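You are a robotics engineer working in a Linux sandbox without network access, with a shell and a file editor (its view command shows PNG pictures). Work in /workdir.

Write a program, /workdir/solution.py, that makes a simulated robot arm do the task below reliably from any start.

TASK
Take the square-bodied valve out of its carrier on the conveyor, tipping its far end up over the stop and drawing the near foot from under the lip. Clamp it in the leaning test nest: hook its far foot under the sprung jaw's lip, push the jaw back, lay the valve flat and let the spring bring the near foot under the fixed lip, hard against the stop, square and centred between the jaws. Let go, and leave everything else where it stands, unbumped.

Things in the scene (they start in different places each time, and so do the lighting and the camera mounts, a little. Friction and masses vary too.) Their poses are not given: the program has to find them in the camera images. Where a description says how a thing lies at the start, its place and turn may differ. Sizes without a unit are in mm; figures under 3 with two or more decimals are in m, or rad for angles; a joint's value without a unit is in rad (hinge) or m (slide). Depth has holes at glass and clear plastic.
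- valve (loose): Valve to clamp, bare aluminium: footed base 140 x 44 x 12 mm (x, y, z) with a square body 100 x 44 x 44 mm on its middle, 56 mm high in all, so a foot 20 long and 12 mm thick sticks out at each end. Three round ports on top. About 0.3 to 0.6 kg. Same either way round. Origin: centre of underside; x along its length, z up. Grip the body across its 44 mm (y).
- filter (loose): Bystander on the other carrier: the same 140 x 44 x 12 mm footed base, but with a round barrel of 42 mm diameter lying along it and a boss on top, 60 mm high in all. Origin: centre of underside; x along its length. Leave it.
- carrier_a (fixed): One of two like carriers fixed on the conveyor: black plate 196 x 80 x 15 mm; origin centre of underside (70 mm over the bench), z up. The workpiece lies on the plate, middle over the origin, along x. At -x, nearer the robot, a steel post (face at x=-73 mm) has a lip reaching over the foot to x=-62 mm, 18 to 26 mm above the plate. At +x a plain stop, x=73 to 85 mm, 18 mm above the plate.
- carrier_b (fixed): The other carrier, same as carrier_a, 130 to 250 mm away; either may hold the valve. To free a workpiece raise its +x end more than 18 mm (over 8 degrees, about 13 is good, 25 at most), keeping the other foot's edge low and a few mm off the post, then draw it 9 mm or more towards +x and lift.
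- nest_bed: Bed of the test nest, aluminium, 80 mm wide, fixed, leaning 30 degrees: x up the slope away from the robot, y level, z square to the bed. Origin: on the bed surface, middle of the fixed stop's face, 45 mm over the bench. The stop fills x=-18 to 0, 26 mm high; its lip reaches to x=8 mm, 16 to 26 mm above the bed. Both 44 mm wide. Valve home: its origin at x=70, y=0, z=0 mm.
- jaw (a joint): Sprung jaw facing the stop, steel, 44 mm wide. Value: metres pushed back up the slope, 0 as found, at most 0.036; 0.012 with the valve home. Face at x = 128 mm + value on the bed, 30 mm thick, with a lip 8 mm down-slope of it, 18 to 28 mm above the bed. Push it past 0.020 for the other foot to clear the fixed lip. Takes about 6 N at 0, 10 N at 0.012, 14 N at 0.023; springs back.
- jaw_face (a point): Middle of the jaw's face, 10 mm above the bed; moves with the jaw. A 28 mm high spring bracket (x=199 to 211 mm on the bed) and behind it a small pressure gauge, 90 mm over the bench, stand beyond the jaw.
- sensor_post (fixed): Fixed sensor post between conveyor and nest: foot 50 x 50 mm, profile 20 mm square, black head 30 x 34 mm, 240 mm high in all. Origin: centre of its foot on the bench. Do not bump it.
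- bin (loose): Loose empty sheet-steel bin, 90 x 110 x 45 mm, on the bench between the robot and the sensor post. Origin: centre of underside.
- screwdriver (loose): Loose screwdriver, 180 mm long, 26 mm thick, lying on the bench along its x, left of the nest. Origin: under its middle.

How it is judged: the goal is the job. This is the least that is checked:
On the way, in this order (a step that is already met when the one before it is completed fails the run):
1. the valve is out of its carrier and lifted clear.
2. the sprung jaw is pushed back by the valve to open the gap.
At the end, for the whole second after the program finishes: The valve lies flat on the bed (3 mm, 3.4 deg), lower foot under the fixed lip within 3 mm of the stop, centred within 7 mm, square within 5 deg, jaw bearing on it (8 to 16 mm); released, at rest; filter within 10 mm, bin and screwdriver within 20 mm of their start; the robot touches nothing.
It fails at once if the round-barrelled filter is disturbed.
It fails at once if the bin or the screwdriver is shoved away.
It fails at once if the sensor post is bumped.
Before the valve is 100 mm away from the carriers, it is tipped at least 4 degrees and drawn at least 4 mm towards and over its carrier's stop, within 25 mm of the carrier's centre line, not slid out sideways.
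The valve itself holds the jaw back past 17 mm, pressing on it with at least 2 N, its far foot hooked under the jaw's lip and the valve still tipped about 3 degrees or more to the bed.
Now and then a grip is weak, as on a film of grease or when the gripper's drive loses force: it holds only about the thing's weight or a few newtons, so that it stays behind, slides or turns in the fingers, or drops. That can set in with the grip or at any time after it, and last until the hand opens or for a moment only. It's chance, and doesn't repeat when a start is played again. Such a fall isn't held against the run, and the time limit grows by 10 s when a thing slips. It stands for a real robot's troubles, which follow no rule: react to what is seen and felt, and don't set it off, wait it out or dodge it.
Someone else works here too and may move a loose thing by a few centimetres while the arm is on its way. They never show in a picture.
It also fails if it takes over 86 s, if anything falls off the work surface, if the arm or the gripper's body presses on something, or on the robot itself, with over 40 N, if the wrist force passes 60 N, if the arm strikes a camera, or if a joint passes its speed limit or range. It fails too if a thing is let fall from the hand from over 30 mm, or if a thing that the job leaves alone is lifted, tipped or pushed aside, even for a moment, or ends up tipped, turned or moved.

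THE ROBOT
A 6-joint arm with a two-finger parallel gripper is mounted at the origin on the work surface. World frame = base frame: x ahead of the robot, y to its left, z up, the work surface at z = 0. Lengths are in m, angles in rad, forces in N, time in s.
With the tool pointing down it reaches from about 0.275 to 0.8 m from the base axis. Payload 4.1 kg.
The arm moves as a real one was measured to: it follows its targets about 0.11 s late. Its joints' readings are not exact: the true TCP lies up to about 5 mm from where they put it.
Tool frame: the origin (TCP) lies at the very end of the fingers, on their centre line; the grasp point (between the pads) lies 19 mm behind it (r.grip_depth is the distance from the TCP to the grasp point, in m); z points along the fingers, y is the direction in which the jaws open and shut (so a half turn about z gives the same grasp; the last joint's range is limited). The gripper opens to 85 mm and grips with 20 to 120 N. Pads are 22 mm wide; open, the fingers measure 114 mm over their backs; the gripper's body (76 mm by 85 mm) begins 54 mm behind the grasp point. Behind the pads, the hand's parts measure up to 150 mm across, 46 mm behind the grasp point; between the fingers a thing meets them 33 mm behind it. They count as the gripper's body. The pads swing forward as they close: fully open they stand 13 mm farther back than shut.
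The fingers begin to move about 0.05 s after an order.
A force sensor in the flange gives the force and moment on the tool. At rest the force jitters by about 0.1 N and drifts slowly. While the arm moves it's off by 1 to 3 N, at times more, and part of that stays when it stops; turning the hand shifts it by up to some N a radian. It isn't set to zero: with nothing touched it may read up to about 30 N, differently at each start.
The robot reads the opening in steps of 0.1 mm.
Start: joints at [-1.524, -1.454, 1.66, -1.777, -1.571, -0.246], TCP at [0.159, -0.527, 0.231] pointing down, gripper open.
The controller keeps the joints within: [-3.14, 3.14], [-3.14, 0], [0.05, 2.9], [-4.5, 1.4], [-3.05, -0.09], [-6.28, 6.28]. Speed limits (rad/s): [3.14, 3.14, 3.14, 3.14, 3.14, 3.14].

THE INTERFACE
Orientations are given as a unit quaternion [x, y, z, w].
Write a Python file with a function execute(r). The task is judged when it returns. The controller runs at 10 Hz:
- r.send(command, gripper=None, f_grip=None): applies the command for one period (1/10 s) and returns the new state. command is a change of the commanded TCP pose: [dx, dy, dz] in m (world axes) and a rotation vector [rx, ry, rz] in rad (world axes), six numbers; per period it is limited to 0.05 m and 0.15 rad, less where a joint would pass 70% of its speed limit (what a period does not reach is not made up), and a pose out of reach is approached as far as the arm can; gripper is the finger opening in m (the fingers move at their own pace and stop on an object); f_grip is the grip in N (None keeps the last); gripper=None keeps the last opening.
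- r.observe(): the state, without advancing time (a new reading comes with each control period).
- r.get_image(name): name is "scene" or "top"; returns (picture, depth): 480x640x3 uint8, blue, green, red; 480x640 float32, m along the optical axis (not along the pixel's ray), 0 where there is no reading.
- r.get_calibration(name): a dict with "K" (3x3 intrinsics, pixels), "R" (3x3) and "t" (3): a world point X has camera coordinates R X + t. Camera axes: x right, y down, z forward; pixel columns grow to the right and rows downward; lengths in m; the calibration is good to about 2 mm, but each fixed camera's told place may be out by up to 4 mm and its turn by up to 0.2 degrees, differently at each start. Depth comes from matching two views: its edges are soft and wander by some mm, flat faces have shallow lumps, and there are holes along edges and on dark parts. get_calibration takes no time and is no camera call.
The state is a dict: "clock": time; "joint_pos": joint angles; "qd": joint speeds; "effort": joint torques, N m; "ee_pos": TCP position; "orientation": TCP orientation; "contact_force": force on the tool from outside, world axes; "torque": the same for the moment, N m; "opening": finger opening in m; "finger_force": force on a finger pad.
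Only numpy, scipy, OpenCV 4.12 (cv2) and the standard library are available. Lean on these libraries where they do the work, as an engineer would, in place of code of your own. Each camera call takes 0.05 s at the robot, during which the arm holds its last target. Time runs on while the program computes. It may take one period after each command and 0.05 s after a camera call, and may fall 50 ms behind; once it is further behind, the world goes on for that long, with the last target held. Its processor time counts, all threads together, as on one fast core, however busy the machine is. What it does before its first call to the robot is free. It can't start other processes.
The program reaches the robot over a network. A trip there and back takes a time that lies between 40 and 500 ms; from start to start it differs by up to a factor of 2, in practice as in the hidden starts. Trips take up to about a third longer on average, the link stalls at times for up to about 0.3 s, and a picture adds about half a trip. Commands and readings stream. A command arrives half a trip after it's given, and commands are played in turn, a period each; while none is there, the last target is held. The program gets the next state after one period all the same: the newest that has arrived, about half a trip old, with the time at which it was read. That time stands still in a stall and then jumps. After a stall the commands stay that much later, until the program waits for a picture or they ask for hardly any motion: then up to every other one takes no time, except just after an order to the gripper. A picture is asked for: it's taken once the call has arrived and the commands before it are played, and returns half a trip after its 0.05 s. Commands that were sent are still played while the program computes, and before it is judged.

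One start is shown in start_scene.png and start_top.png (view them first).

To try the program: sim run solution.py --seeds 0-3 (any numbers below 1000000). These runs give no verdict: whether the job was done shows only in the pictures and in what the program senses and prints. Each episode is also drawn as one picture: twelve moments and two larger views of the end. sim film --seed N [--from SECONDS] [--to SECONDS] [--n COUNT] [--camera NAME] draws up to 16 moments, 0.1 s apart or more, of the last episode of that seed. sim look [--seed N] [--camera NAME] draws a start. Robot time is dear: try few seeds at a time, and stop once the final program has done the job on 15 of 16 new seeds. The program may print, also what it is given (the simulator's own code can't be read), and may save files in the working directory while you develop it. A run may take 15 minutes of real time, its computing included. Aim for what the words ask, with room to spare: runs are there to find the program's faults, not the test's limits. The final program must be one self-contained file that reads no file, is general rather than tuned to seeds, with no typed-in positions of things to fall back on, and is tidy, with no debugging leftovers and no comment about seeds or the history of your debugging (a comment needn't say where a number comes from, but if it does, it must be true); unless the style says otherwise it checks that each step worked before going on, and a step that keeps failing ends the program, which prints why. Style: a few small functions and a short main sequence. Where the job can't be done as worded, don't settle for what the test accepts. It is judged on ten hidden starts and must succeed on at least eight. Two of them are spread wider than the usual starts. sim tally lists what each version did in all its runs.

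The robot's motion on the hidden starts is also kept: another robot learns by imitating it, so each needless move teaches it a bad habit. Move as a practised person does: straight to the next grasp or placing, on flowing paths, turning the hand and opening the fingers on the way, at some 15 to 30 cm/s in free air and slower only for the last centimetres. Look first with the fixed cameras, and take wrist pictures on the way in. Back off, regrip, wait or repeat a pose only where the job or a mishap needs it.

View /workdir/start_scene.png

View /workdir/start_top.png

```bash
cd /workdir; ls -la; sim --help; sim run --help; sim look --help; sim film --help; nproc; python3 -V
```

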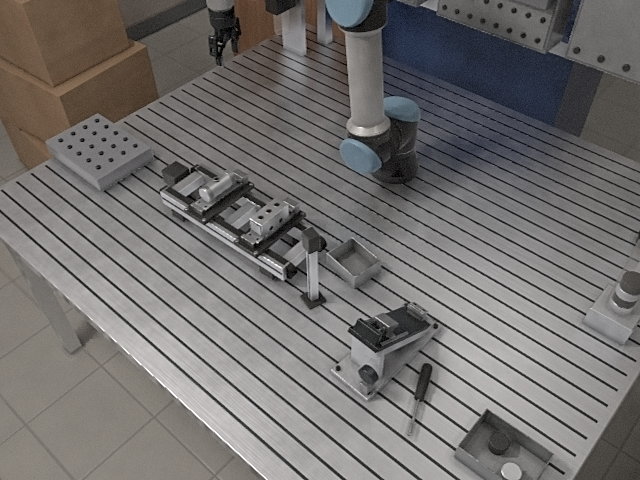

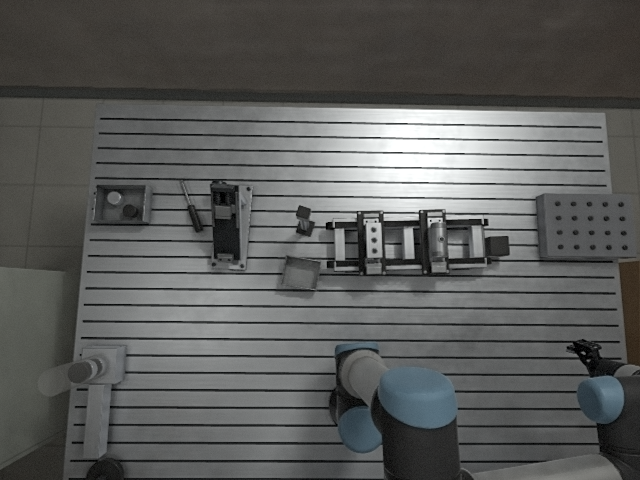

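```text
total 876
drwxr-xr-x  3 agent agent   4096 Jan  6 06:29 .
drwxr-xr-x 23 root  root    4096 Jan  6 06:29 ..
drwxr-xr-x  2 agent agent   4096 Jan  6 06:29 pics
-rw-r--r--  1 agent agent 510155 Jan  1  1970 start_scene.png
-rw-r--r--  1 agent agent 372625 Jan  1  1970 start_top.png
usage: sim [-h] {run,look,film,tally} ...

positional arguments:
  {run,look,film,tally}

options:
  -h, --help            show this help message and exit
usage: sim run [-h] [--seeds SEEDS] [--film] program

positional arguments:
  program

options:
  -h, --help     show this help message and exit
  --seeds SEEDS
  --film
usage: sim look [-h] [--seed SEED] [--camera CAMERA]

options:
  -h, --help       show this help message and exit
  --seed SEED
  --camera CAMERA
usage: sim film [-h] [--seed SEED] [--from START] [--to STOP] [--n N]
                [--camera CAMERA]

options:
  -h, --help       show this help message and exit
  --seed SEED
  --from START
  --to STOP
  --n N
  --camera CAMERA
4
Python 3.13.15
```

```bash
cd /workdir; mkdir -p data; cat > grab.py <<'E'
import numpy as np, pickle, time, os
def execute(r):
    d={'s':r.observe()}
    print(d['s'], r.grip_depth, [a for a in dir(r) if not a.startswith('_')])
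    for n in ('scene','top'):
        d[n]=[r.get_image(n) for _ in range(3)]
        d[n+'_cal']=r.get_calibration(n)
        print(d[n+'_cal'], r.observe()['clock'])
    k=len(os.listdir('data'))
    pickle.dump(d,open(f'data/g{k}.pkl','wb'))
E
sim run grab.py --seeds 0-1; ls data pics; python3 -c "import matplotlib"
```

```text
seed 0: ran (5.34 s)
  peaks (forces smoothed over 0.04 s; joint_speed as a share of its limit): {'wrist_N': 0.02, 'joint_speed': 0.0}
  printed:
    {'clock': 0.0, 'joint_pos': array([-1.52412 , -1.453512,  1.660032, -1.777296, -1.5708  , -0.246144]), 'qd': array([ 5.60406926e-04, -1.74086882e-04, -2.83707905e-05, -6.58131674e-04,
            1.12729310e-04, -2.26596226e-04]), 'effort': array([ 2.55825597e-02, -2.78373533e+01, -2.26368843e+01, -2.53379705e+00,
           -3.09109021e-03,  1.26457418e-02]), 'ee_pos': array([ 0.15874099, -0.526563  ,  0.23129665]), 'orientation': array([ 8.02699709e-01, -5.96383415e-01, -7.85686234e-06, -6.70354165e-06]), 'contact_force': array([ 3.00692472,  5.36646016, -8.96248451]), 'torque': array([ 0.17821824, -0.01661779,  0.05100917]), 'finger_force': 0.0, 'opening': 0.08536500000000001} 0.0187 ['MotionError', 'get_calibration', 'get_image', 'grip_depth', 'observe', 'send']
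    {'K': array([[617.71430015,   0.        , 312.88741936],
           [  0.        , 617.71430015, 256.63999473],
           [  0.        ,   0.        ,   1.        ]]), 'R': array([[-0.70016754,  0.71394968,  0.00642423],
           [ 0.53555261,  0.53112224, -0.6565764 ],
           [-0.47217456, -0.45627297, -0.75423217]]), 't': array([ 0.25288092, -0.25927254,  1.88424279])} 1.85
    {'K': array([[387.77032163,   0.        , 322.2120082 ],
           [  0.        , 387.77032163, 239.34679859],
           [  0.        ,   0.        ,   1.        ]]), 'R': array([[-0.00589646, -0.99998063,  0.00199219],
           [-0.98852825,  0.00552823, -0.15093488],
           [ 0.15092094, -0.00285932, -0.9885417 ]]), 't': array([0.0983373 , 0.50008574, 1.16039395])} 3.825
seed 1: ran (3.94 s)
  peaks (forces smoothed over 0.04 s; joint_speed as a share of its limit): {'wrist_N': 0.02, 'joint_speed': 0.0}
  printed:
    {'clock': 0.0, 'joint_pos': array([-1.524096, -1.453488,  1.660008, -1.77732 , -1.570788, -0.246084]), 'qd': array([-6.92818605e-06,  2.25844804e-04,  9.26320084e-05, -3.50827889e-04,
            1.69144584e-03,  4.89250399e-04]), 'effort': array([  0.03240828, -27.87862836, -22.62130567,  -2.5291226 ,
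             0.03169125,   0.02936688]), 'ee_pos': array([ 0.15875768, -0.52657571,  0.23129786]), 'orientation': array([ 8.02688974e-01, -5.96397863e-01,  4.38532615e-06, -1.21486698e-06]), 'contact_force': array([ 0.68509489, -5.41035887, -2.31903985]), 'torque': array([0.02102532, 0.0041449 , 0.01457482]), 'finger_force': 0.0, 'opening': 0.08536500000000001} 0.0187 ['MotionError', 'get_calibration', 'get_image', 'grip_depth', 'observe', 'send']
    {'K': array([[617.71430015,   0.        , 312.88741936],
           [  0.        , 617.71430015, 256.63999473],
           [  0.        ,   0.        ,   1.        ]]), 'R': array([[-0.68353638,  0.72989731,  0.0052855 ],
           [ 0.54676673,  0.51680803, -0.65875307],
           [-0.48355368, -0.44739175, -0.75234065]]), 't': array([ 0.23879241, -0.27208301,  1.85200444])} 1.225
    {'K': array([[387.77032163,   0.        , 322.2120082 ],
           [  0.        , 387.77032163, 239.34679859],
           [  0.        ,   0.        ,   1.        ]]), 'R': array([[-2.00105651e-02, -9.99796249e-01, -2.65293509e-03],
           [-9.87004643e-01,  2.01775625e-02, -1.59419888e-01],
           [ 1.59440936e-01, -5.71622790e-04, -9.87207304e-01]]), 't': array([0.11808575, 0.49709699, 1.18057195])} 2.525
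2 run
data:
g0.pkl
g1.pkl

pics:
Traceback (most recent call last):
  File "<string>", line 1, in <module>
    import matplotlib
ModuleNotFoundError: No module named 'matplotlib'
```

```bash
cd /workdir; cat > viz.py <<'E'
import numpy as np, pickle, cv2, sys
def cloud(dep,cal):
    v,u=np.nonzero(dep>0); z=dep[v,u]; K=cal['K']
    P=np.c_[(u-K[0,2])/K[0,0]*z,(v-K[1,2])/K[1,1]*z,z]
    return (P-cal['t'])@cal['R'],v,u
def hm(P,zmax=.25,res=.0015):
    H=np.zeros((300,800),np.float32)
    i=((.8-P[:,0])/res/1.2).astype(int); j=((.65-P[:,1])/res/1.1).astype(int)
    return H
if __name__=='__main__':
  d=pickle.load(open(sys.argv[1],'rb'))
  rows=[]
  for n,(x0,x1,y0,y1),s in (('top',(170,520,160,310),4),('scene',(140,490,150,420),4)):
    im,dep=d[n][0]; P,v,u=cloud(dep,d[n+'_cal'])
    Z=np.zeros(dep.shape); Z[v,u]=P[:,2]
    c=cv2.applyColorMap(np.clip((Z+.01)/.2*255,0,255).astype(np.uint8),cv2.COLORMAP_TURBO); c[dep==0]=0
    o=np.vstack([cv2.resize(im[y0:y1,x0:x1],None,fx=s,fy=s,interpolation=cv2.INTER_CUBIC),cv2.resize(c[y0:y1,x0:x1],None,fx=s,fy=s,interpolation=cv2.INTER_NEAREST)])
    cv2.imwrite(f'v_{n}.png',o)
    a,b=d[n][0][1],d[n][1][1]; m=(a>0)&(b>0); print(n,np.median(abs(a-b)[m]), -d[n+'_cal']['R'].T@d[n+'_cal']['t'])
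E
python3 viz.py data/g0.pkl
```

View /workdir/v_top.png

View /workdir/v_scene.png

```text
top 0.0030807257 [0.3047685  0.10870632 1.24502967]
scene 0.004861355 [1.2075328  0.79489226 1.21284058]
```

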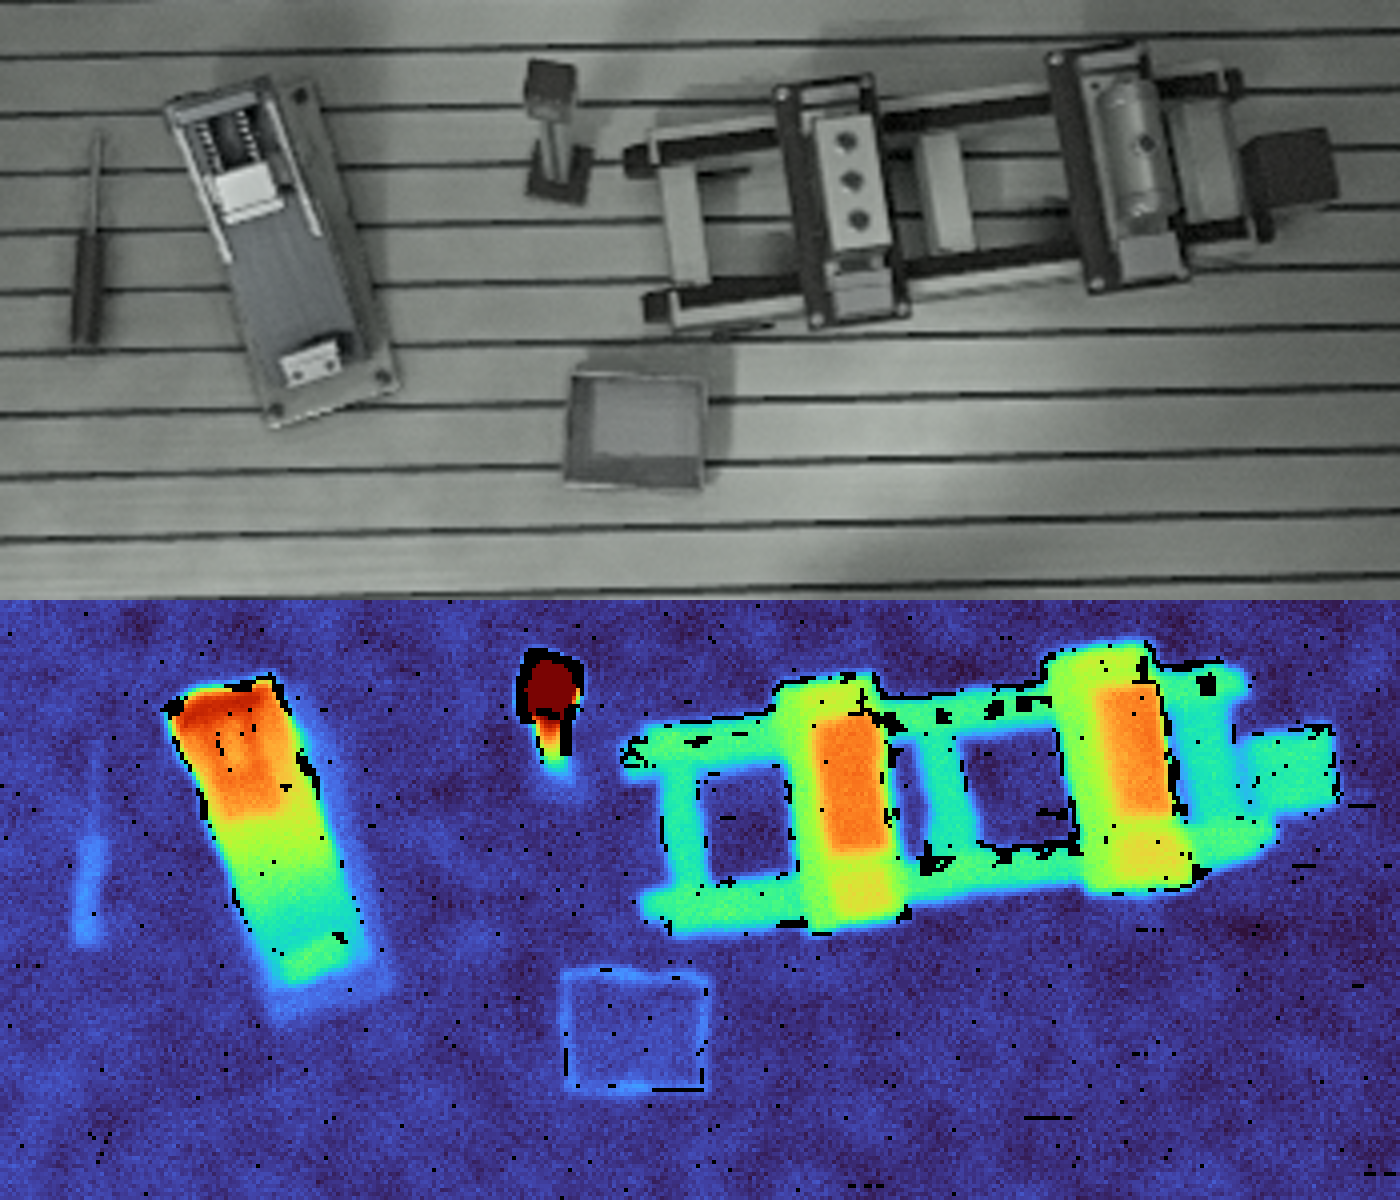

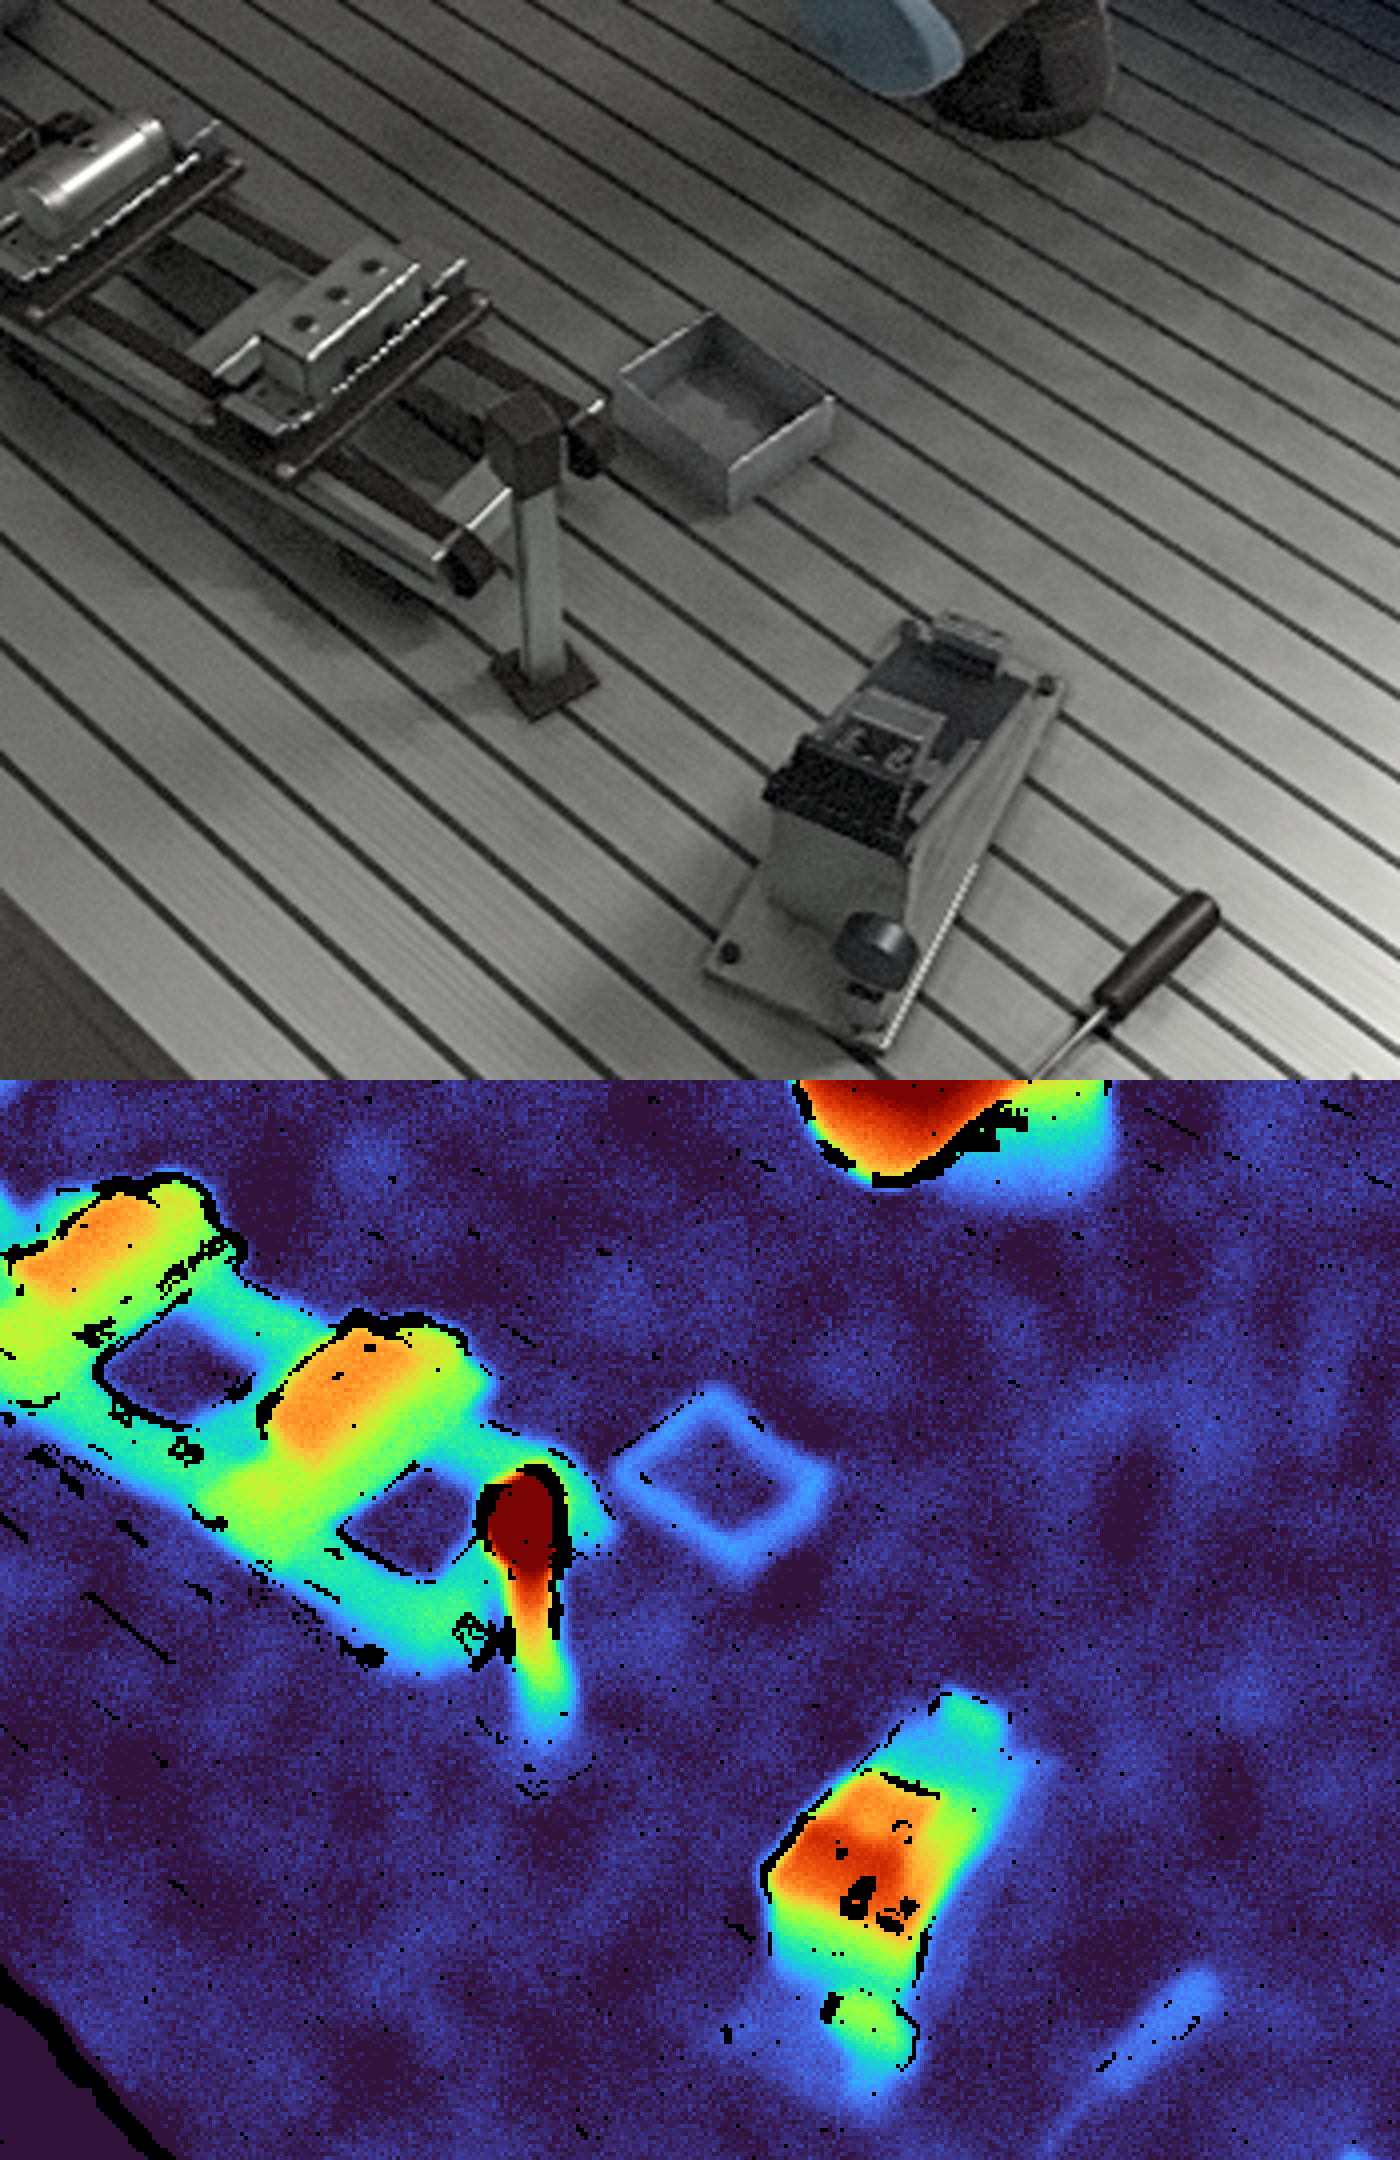

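```bash
cd /workdir; sed -i 's/range(3)/range(1 if n=="scene" else 2)/; /print/d' grab.py; sim run grab.py --seeds 2-11 | grep seed; cat > m.py <<'E'
import pickle,cv2,numpy as np
o=[]
for k in range(12):
    d=pickle.load(open(f'data/g{k}.pkl','rb'))
    im=d['top'][0][0][150:320,150:550]; o.append(cv2.resize(im,None,fx=2,fy=2,interpolation=cv2.INTER_CUBIC))
cv2.imwrite('m.png',np.vstack([np.hstack(o[i:i+2]) for i in range(0,12,2)]))
E
ls data; python3 m.py
```

View /workdir/m.png

```text
seed 2: ran (2.65 s)
seed 3: ran (2.59 s)
seed 4: ran (3.23 s)
seed 5: ran (3.23 s)
seed 6: ran (3.01 s)
seed 7: ran (3.05 s)
seed 8: ran (3.21 s)
seed 9: ran (3.05 s)
seed 10: ran (3.29 s)
seed 11: ran (2.82 s)
g0.pkl
g1.pkl
g10.pkl
g11.pkl
g2.pkl
g3.pkl
g4.pkl
g5.pkl
g6.pkl
g7.pkl
g8.pkl
g9.pkl
```

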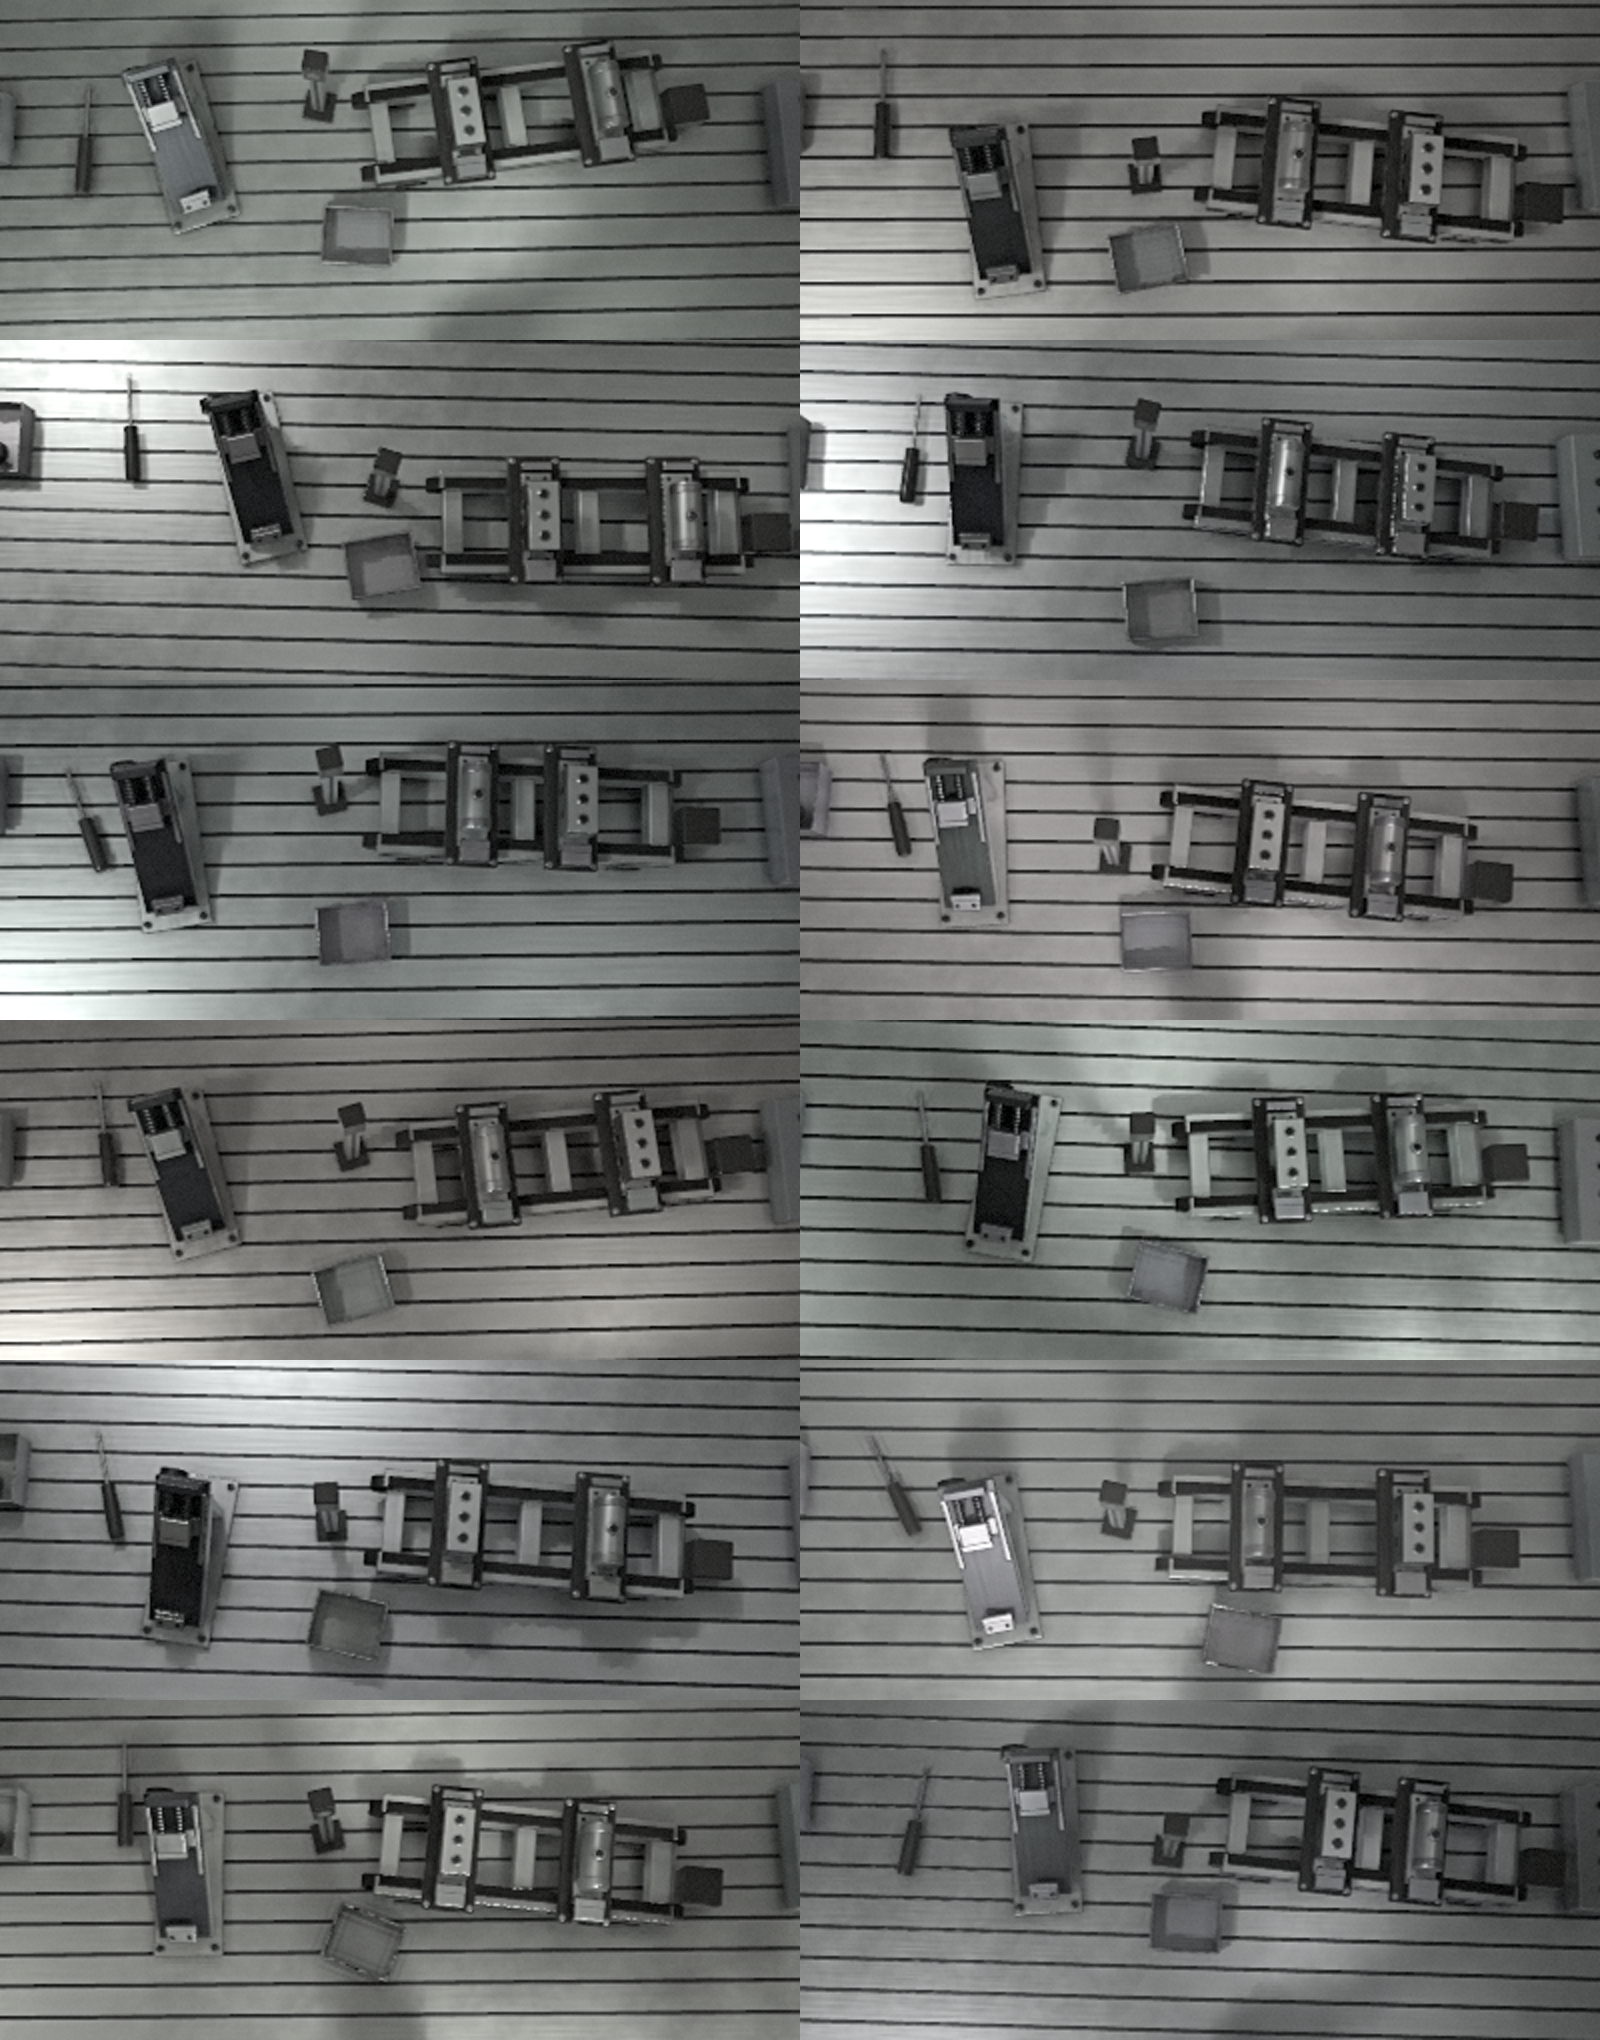

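```bash
cd /workdir; cat > p1.py <<'E'
import numpy as np, pickle, cv2
from scipy import ndimage as ni
from scipy.optimize import least_squares
from scipy.spatial.transform import Rotation as Rot
from viz import cloud
def proj(cal,X):
    c=X@cal['R'].T+cal['t']; return (c@cal['K'].T)[...,:2]/c[...,2:]
def rough(d):
    dep=d['top'][0][1]; P,v,u=cloud(dep,d['top_cal'])
    X=np.zeros(dep.shape+(3,)); X[v,u]=P
    ws=(X[...,0]>.25)&(X[...,0]<.85)&(abs(X[...,1]-.1)<.6)
    lab,n=ni.label(ws&(X[...,2]>.04)); nest=None
    for i in range(1,n+1):
        Q=X[lab==i]
        if len(Q)<800: continue
        c=np.linalg.lstsq(np.c_[Q[:,:2],np.ones(len(Q))],Q[:,2],rcond=None)[0]
        if .4<np.hypot(*c[:2])<.8:
            yaw=np.arctan2(c[1],c[0]); R=Rot.from_euler('ZY',[yaw,-np.pi/6]).as_matrix(); nest=Q
            def res(p):
                R=Rot.from_euler('ZY',[p[2],-np.pi/6]).as_matrix(); L=(Q-[p[0],p[1],.045])@R
                return L
            m=Q.mean(0); p=np.array([m[0]-.11*np.cos(yaw),m[1]-.11*np.sin(yaw),yaw])
            for it in range(6):
                L=res(p); k=(L[:,0]>.03)&(L[:,0]<.1)&(abs(L[:,1])<.025)
                dx=-2*np.median(L[k,2])
                k=(L[:,2]>-.005)&(L[:,0]>0.02)&(L[:,0]<.2)
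                xs=np.arange(.03,.2,.02); ys=[np.mean(np.percentile(L[k&(abs(L[:,0]-x)<.01),1],[3,97])) for x in xs]
                a,b=np.polyfit(xs*.866,ys,1)
                p+=[dx*np.cos(p[2])-b*np.sin(p[2]),dx*np.sin(p[2])+b*np.cos(p[2]),a]
            N=p
    lab,n=ni.label(ws&(X[...,2]>.127)&(X[...,2]<.16)); W=[]
    for i in range(1,n+1):
        Q=X[lab==i]
        if len(Q)<250 or Q[:,1].mean()>.25: continue
        m=Q.mean(0); e=np.linalg.svd(Q[:,:2]-m[:2],full_matrices=False)[2][0]; e*=np.sign(e[0])
        W.append((m,np.arctan2(e[1],e[0]),len(Q)))
    return N,W
def rect(im,cal,o,R,xr,yr,z,s=.0005):
    x,y=np.meshgrid(np.arange(xr[1],xr[0],-s),np.arange(yr[1],yr[0],-s),indexing='ij')
    uv=proj(cal,np.stack([x,y,0*x+z],-1)@R.T+o).astype(np.float32)
    return cv2.remap(im,uv[...,0],uv[...,1],cv2.INTER_CUBIC)
if __name__=='__main__':
  A=[];B=[];C=[]
  for k in range(12):
    d=pickle.load(open(f'data/g{k}.pkl','rb')); N,W=rough(d); print(k,N.round(3),[(w[0].round(3),round(w[1],2),w[2]) for w in W])
    R=Rot.from_euler('ZY',[N[2],-np.pi/6]).as_matrix(); o=np.r_[N[:2],.045]
    if k in (0,1,2,5,7,9):
      A.append(rect(d['top'][0][0],d['top_cal'],o,R,(-.06,.26),(-.07,.07),0))
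      B.append(rect(d['scene'][0][0],d['scene_cal'],o,R,(-.06,.26),(-.07,.07),0))
      for w in W[:1]:
        R=Rot.from_euler('Z',w[1]).as_matrix()
        C.append(np.hstack([rect(d[n][0][0],d[n+'_cal'],np.r_[w[0][:2],.141],R,(-.1,.1),(-.035,.035),0) for n in ('top','scene')]))
  im=np.vstack([np.hstack(A),np.hstack(B),np.hstack(C)[:,:1680]])
  cv2.imwrite('m.png',(255*(im/255.)**.6).astype(np.uint8))
E
python3 p1.py
```

View /workdir/m.png

```text
Traceback (most recent call last):
  File "/workdir/p1.py", line 45, in <module>
    d=pickle.load(open(f'data/g{k}.pkl','rb')); N,W=rough(d); print(k,N.round(3),[(w[0].round(3),round(w[1],2),w[2]) for w in W])
                                                    ~~~~~^^^
  File "/workdir/p1.py", line 27, in rough
    xs=np.arange(.03,.2,.02); ys=[np.mean(np.percentile(L[k&(abs(L[:,0]-x)<.01),1],[3,97])) for x in xs]
                                          ~~~~~~~~~~~~~^^^^^^^^^^^^^^^^^^^^^^^^^^^^^^^^^^^
IndexError: index -1 is out of bounds for axis 0 with size 0
```

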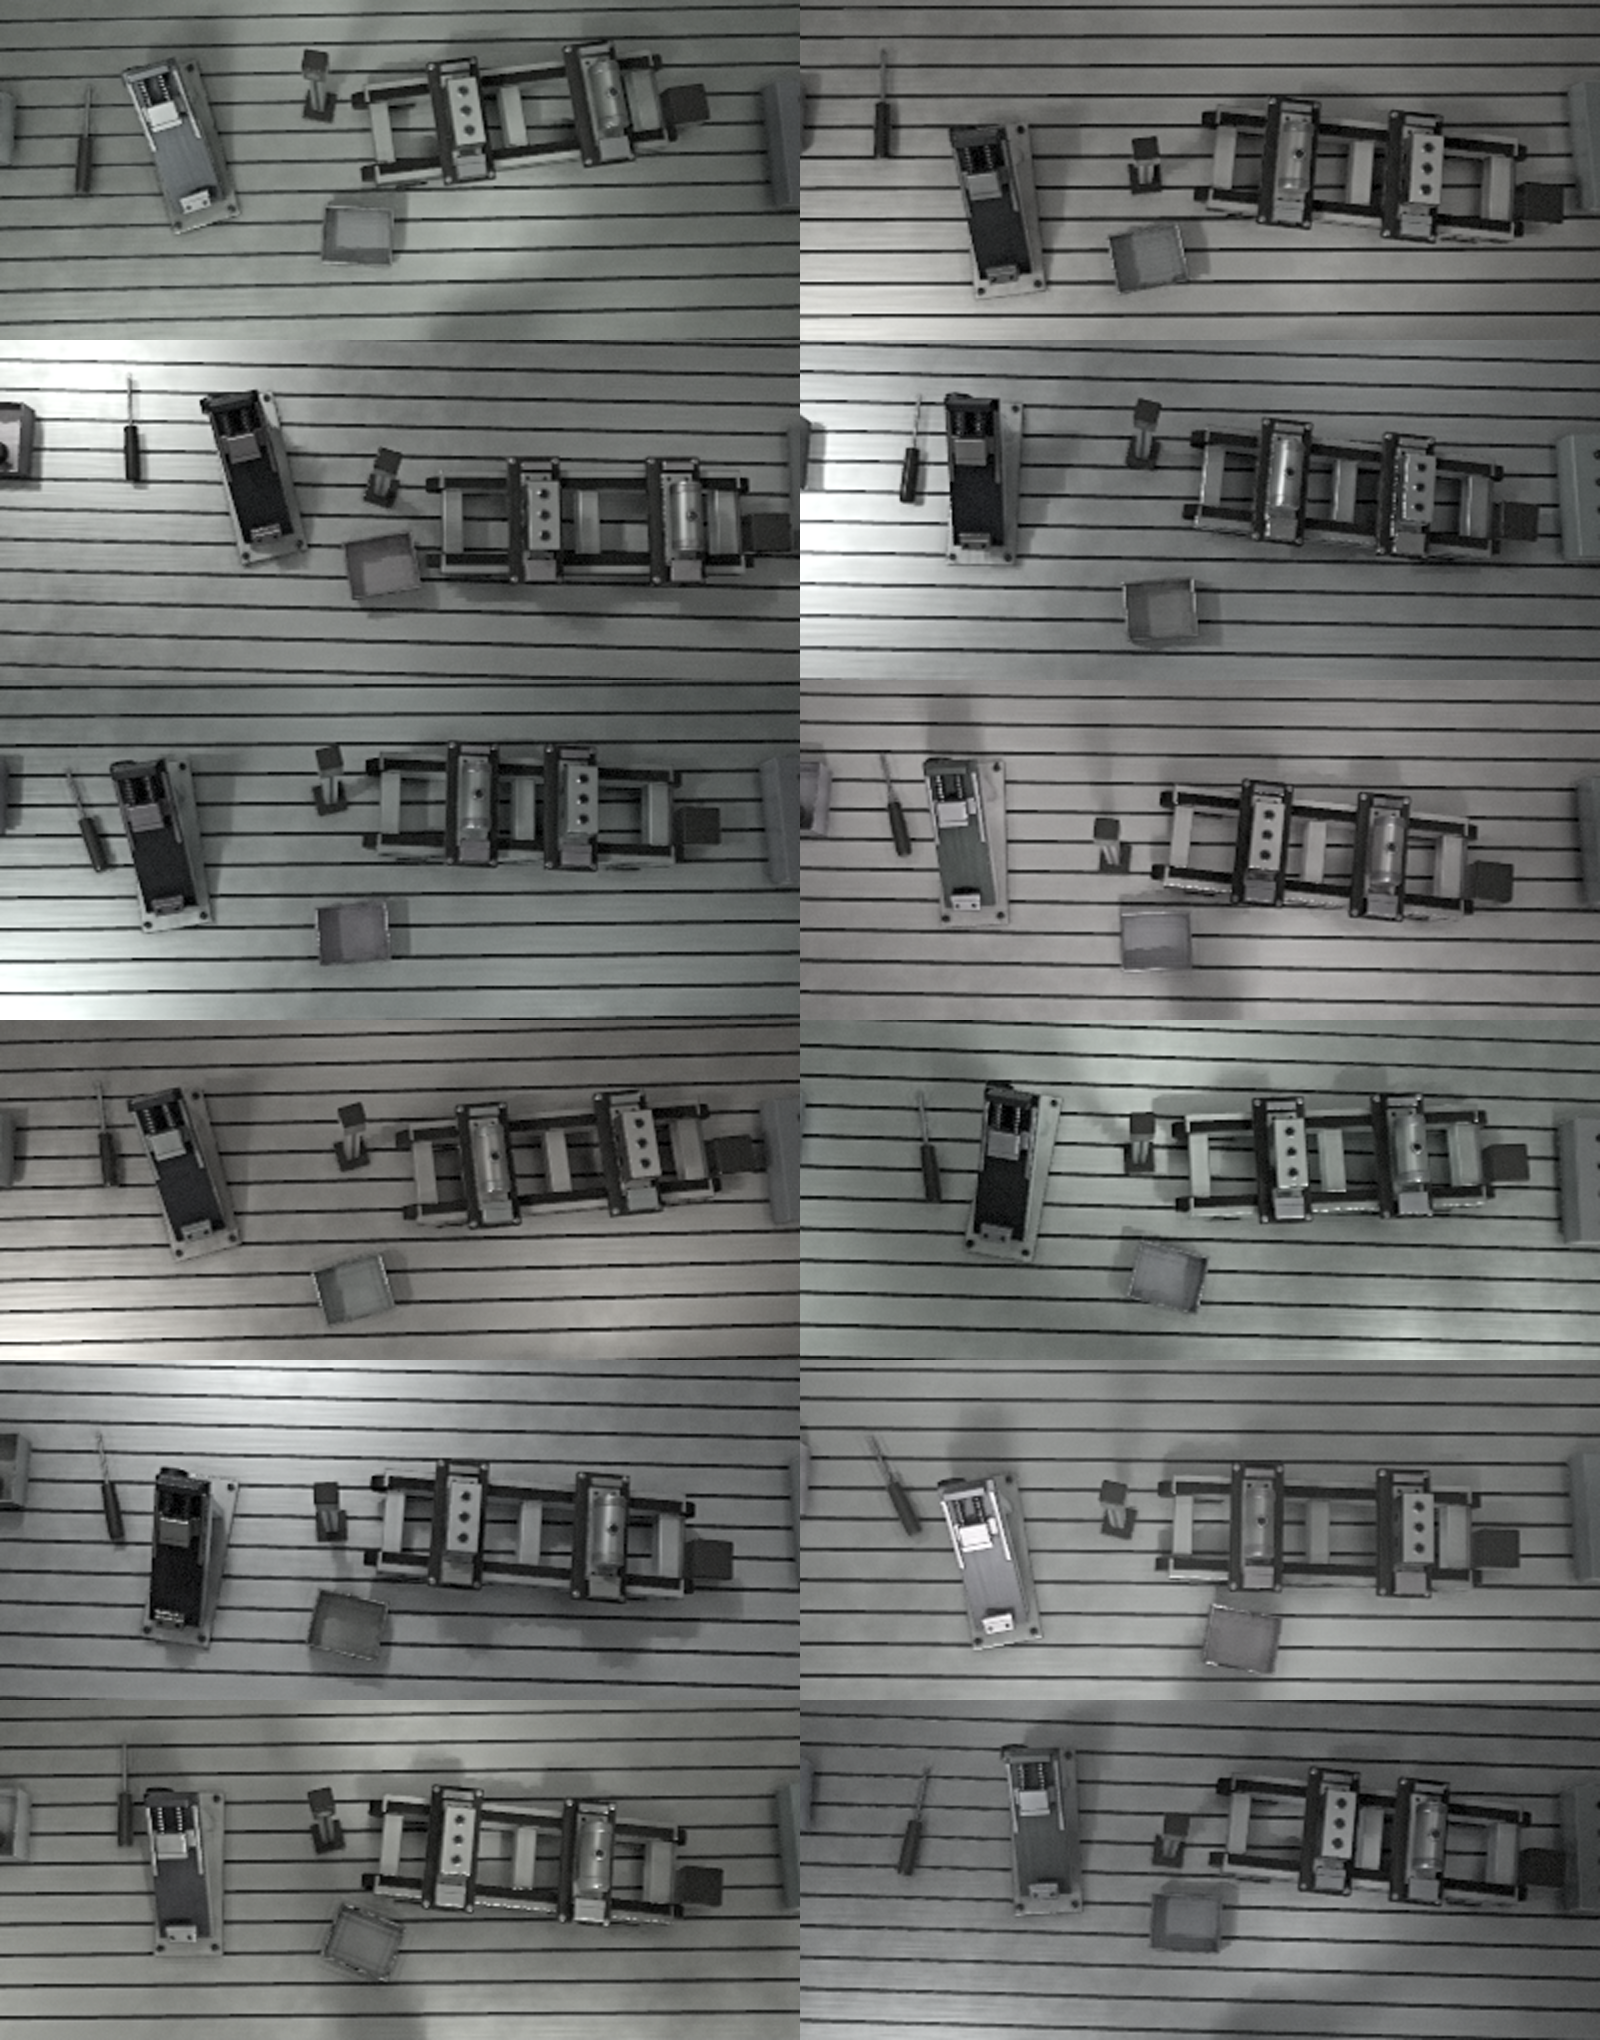

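```bash
cd /workdir; python3 - <<'E'
s=open('p1.py').read()
a=s.index("    lab,n=ni.label(ws&(X[...,2]>.04))"); b=s.index("    lab,n=ni.label(ws&(X[...,2]>.127)")
s=s[:a]+'''    H=np.zeros((200,400),np.float32); ij=np.floor((P[:,:2]-[.25,-.45])/.003).astype(int); k=(ij>=0).all(1)&(ij<H.shape).all(1)
    np.maximum.at(H,tuple(ij[k].T),P[k,2].astype(np.float32)); H=cv2.morphologyEx(H,cv2.MORPH_CLOSE,np.ones((3,3)))
    g=(np.mgrid[-45:46,-45:46].transpose(1,2,0))*.003; best=[]
    for yaw in np.radians(np.arange(-44,45,2)):
        c,s_=np.cos(yaw),np.sin(yaw); x=g[...,0]*c+g[...,1]*s_+.075; y=-g[...,0]*s_+g[...,1]*c
        T=np.where(abs(y)<.04,.045+x*.577,.01)+.03*((abs(y)<.022)&((x<0)|((x>.093)&(x<.125))))
        M=((x>-.025)&(x<.17)&(abs(y)<.06)).astype(np.float32)
        r=cv2.matchTemplate(H,T.astype(np.float32),cv2.TM_SQDIFF,mask=M)/M.sum(); i,j=np.unravel_index(r.argmin(),r.shape)
        best.append((r.min(),.25+(i+45.5)*.003-.075*c,-.45+(j+45.5)*.003-.075*s_,yaw))
    N=np.array(min(best)[1:]); print(min(best)[0]**.5)
'''+s[b:]
open('p1.py','w').write(s)
E
time python3 p1.py
```

View /workdir/m.png

```text
0.017569082
0 [0.473 0.341 0.279] [(array([ 0.604, -0.283,  0.136]), np.float64(0.1), 367), (array([ 0.581, -0.07 ,  0.139]), np.float64(0.04), 462)]
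0.021980023
1 [0.36  0.312 0.105] [(array([ 0.513, -0.119,  0.143]), np.float64(-0.13), 425), (array([ 0.495, -0.295,  0.145]), np.float64(-0.17), 569)]
0.021457596
2 [0.467 0.247 0.244] [(array([ 0.48 , -0.163,  0.139]), np.float64(-0.06), 510), (array([ 0.479, -0.371,  0.138]), np.float64(-0.0), 403)]
0.020164477
3 [0.47  0.356 0.   ] [(array([ 0.558, -0.11 ,  0.143]), np.float64(-0.09), 447), (array([ 0.539, -0.299,  0.143]), np.float64(-0.09), 541)]
0.018191662
4 [0.435 0.372 0.14 ] [(array([ 0.57 , -0.093,  0.135]), np.float64(-0.01), 331), (array([ 0.56 , -0.244,  0.136]), np.float64(-0.05), 470)]
0.017365213
5 [0.441 0.395 0.035] [(array([ 0.522, -0.062,  0.137]), np.float64(-0.14), 447), (array([ 0.506, -0.24 ,  0.136]), np.float64(-0.09), 377)]
0.022991227
6 [0.47  0.334 0.244] [(array([ 0.563, -0.329,  0.141]), np.float64(0.01), 505), (array([ 0.546, -0.113,  0.14 ]), np.float64(0.08), 395)]
0.024994157
7 [ 0.448  0.318 -0.175] [(array([ 0.571, -0.296,  0.139]), np.float64(-0.04), 408), (array([ 0.555, -0.115,  0.139]), np.float64(0.04), 482)]
0.025530735
8 [ 0.378  0.375 -0.105] [(array([ 0.515, -0.049,  0.142]), np.float64(-0.04), 527), (array([ 0.503, -0.255,  0.139]), np.float64(-0.05), 395)]
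0.015740331
9 [0.382 0.318 0.175] [(array([ 0.515, -0.07 ,  0.138]), np.float64(0.01), 412), (array([ 0.511, -0.293,  0.138]), np.float64(-0.06), 520)]
0.022995811
10 [0.425 0.374 0.   ] [(array([ 0.537, -0.048,  0.138]), np.float64(-0.12), 440), (array([ 0.514, -0.248,  0.138]), np.float64(-0.08), 407)]
0.017367635
11 [0.471 0.248 0.07 ] [(array([ 0.553, -0.189,  0.135]), np.float64(-0.12), 472), (array([ 0.537, -0.325,  0.135]), np.float64(-0.12), 341)]

real	0m3.565s
user	0m7.666s
sys	0m0.267s
```

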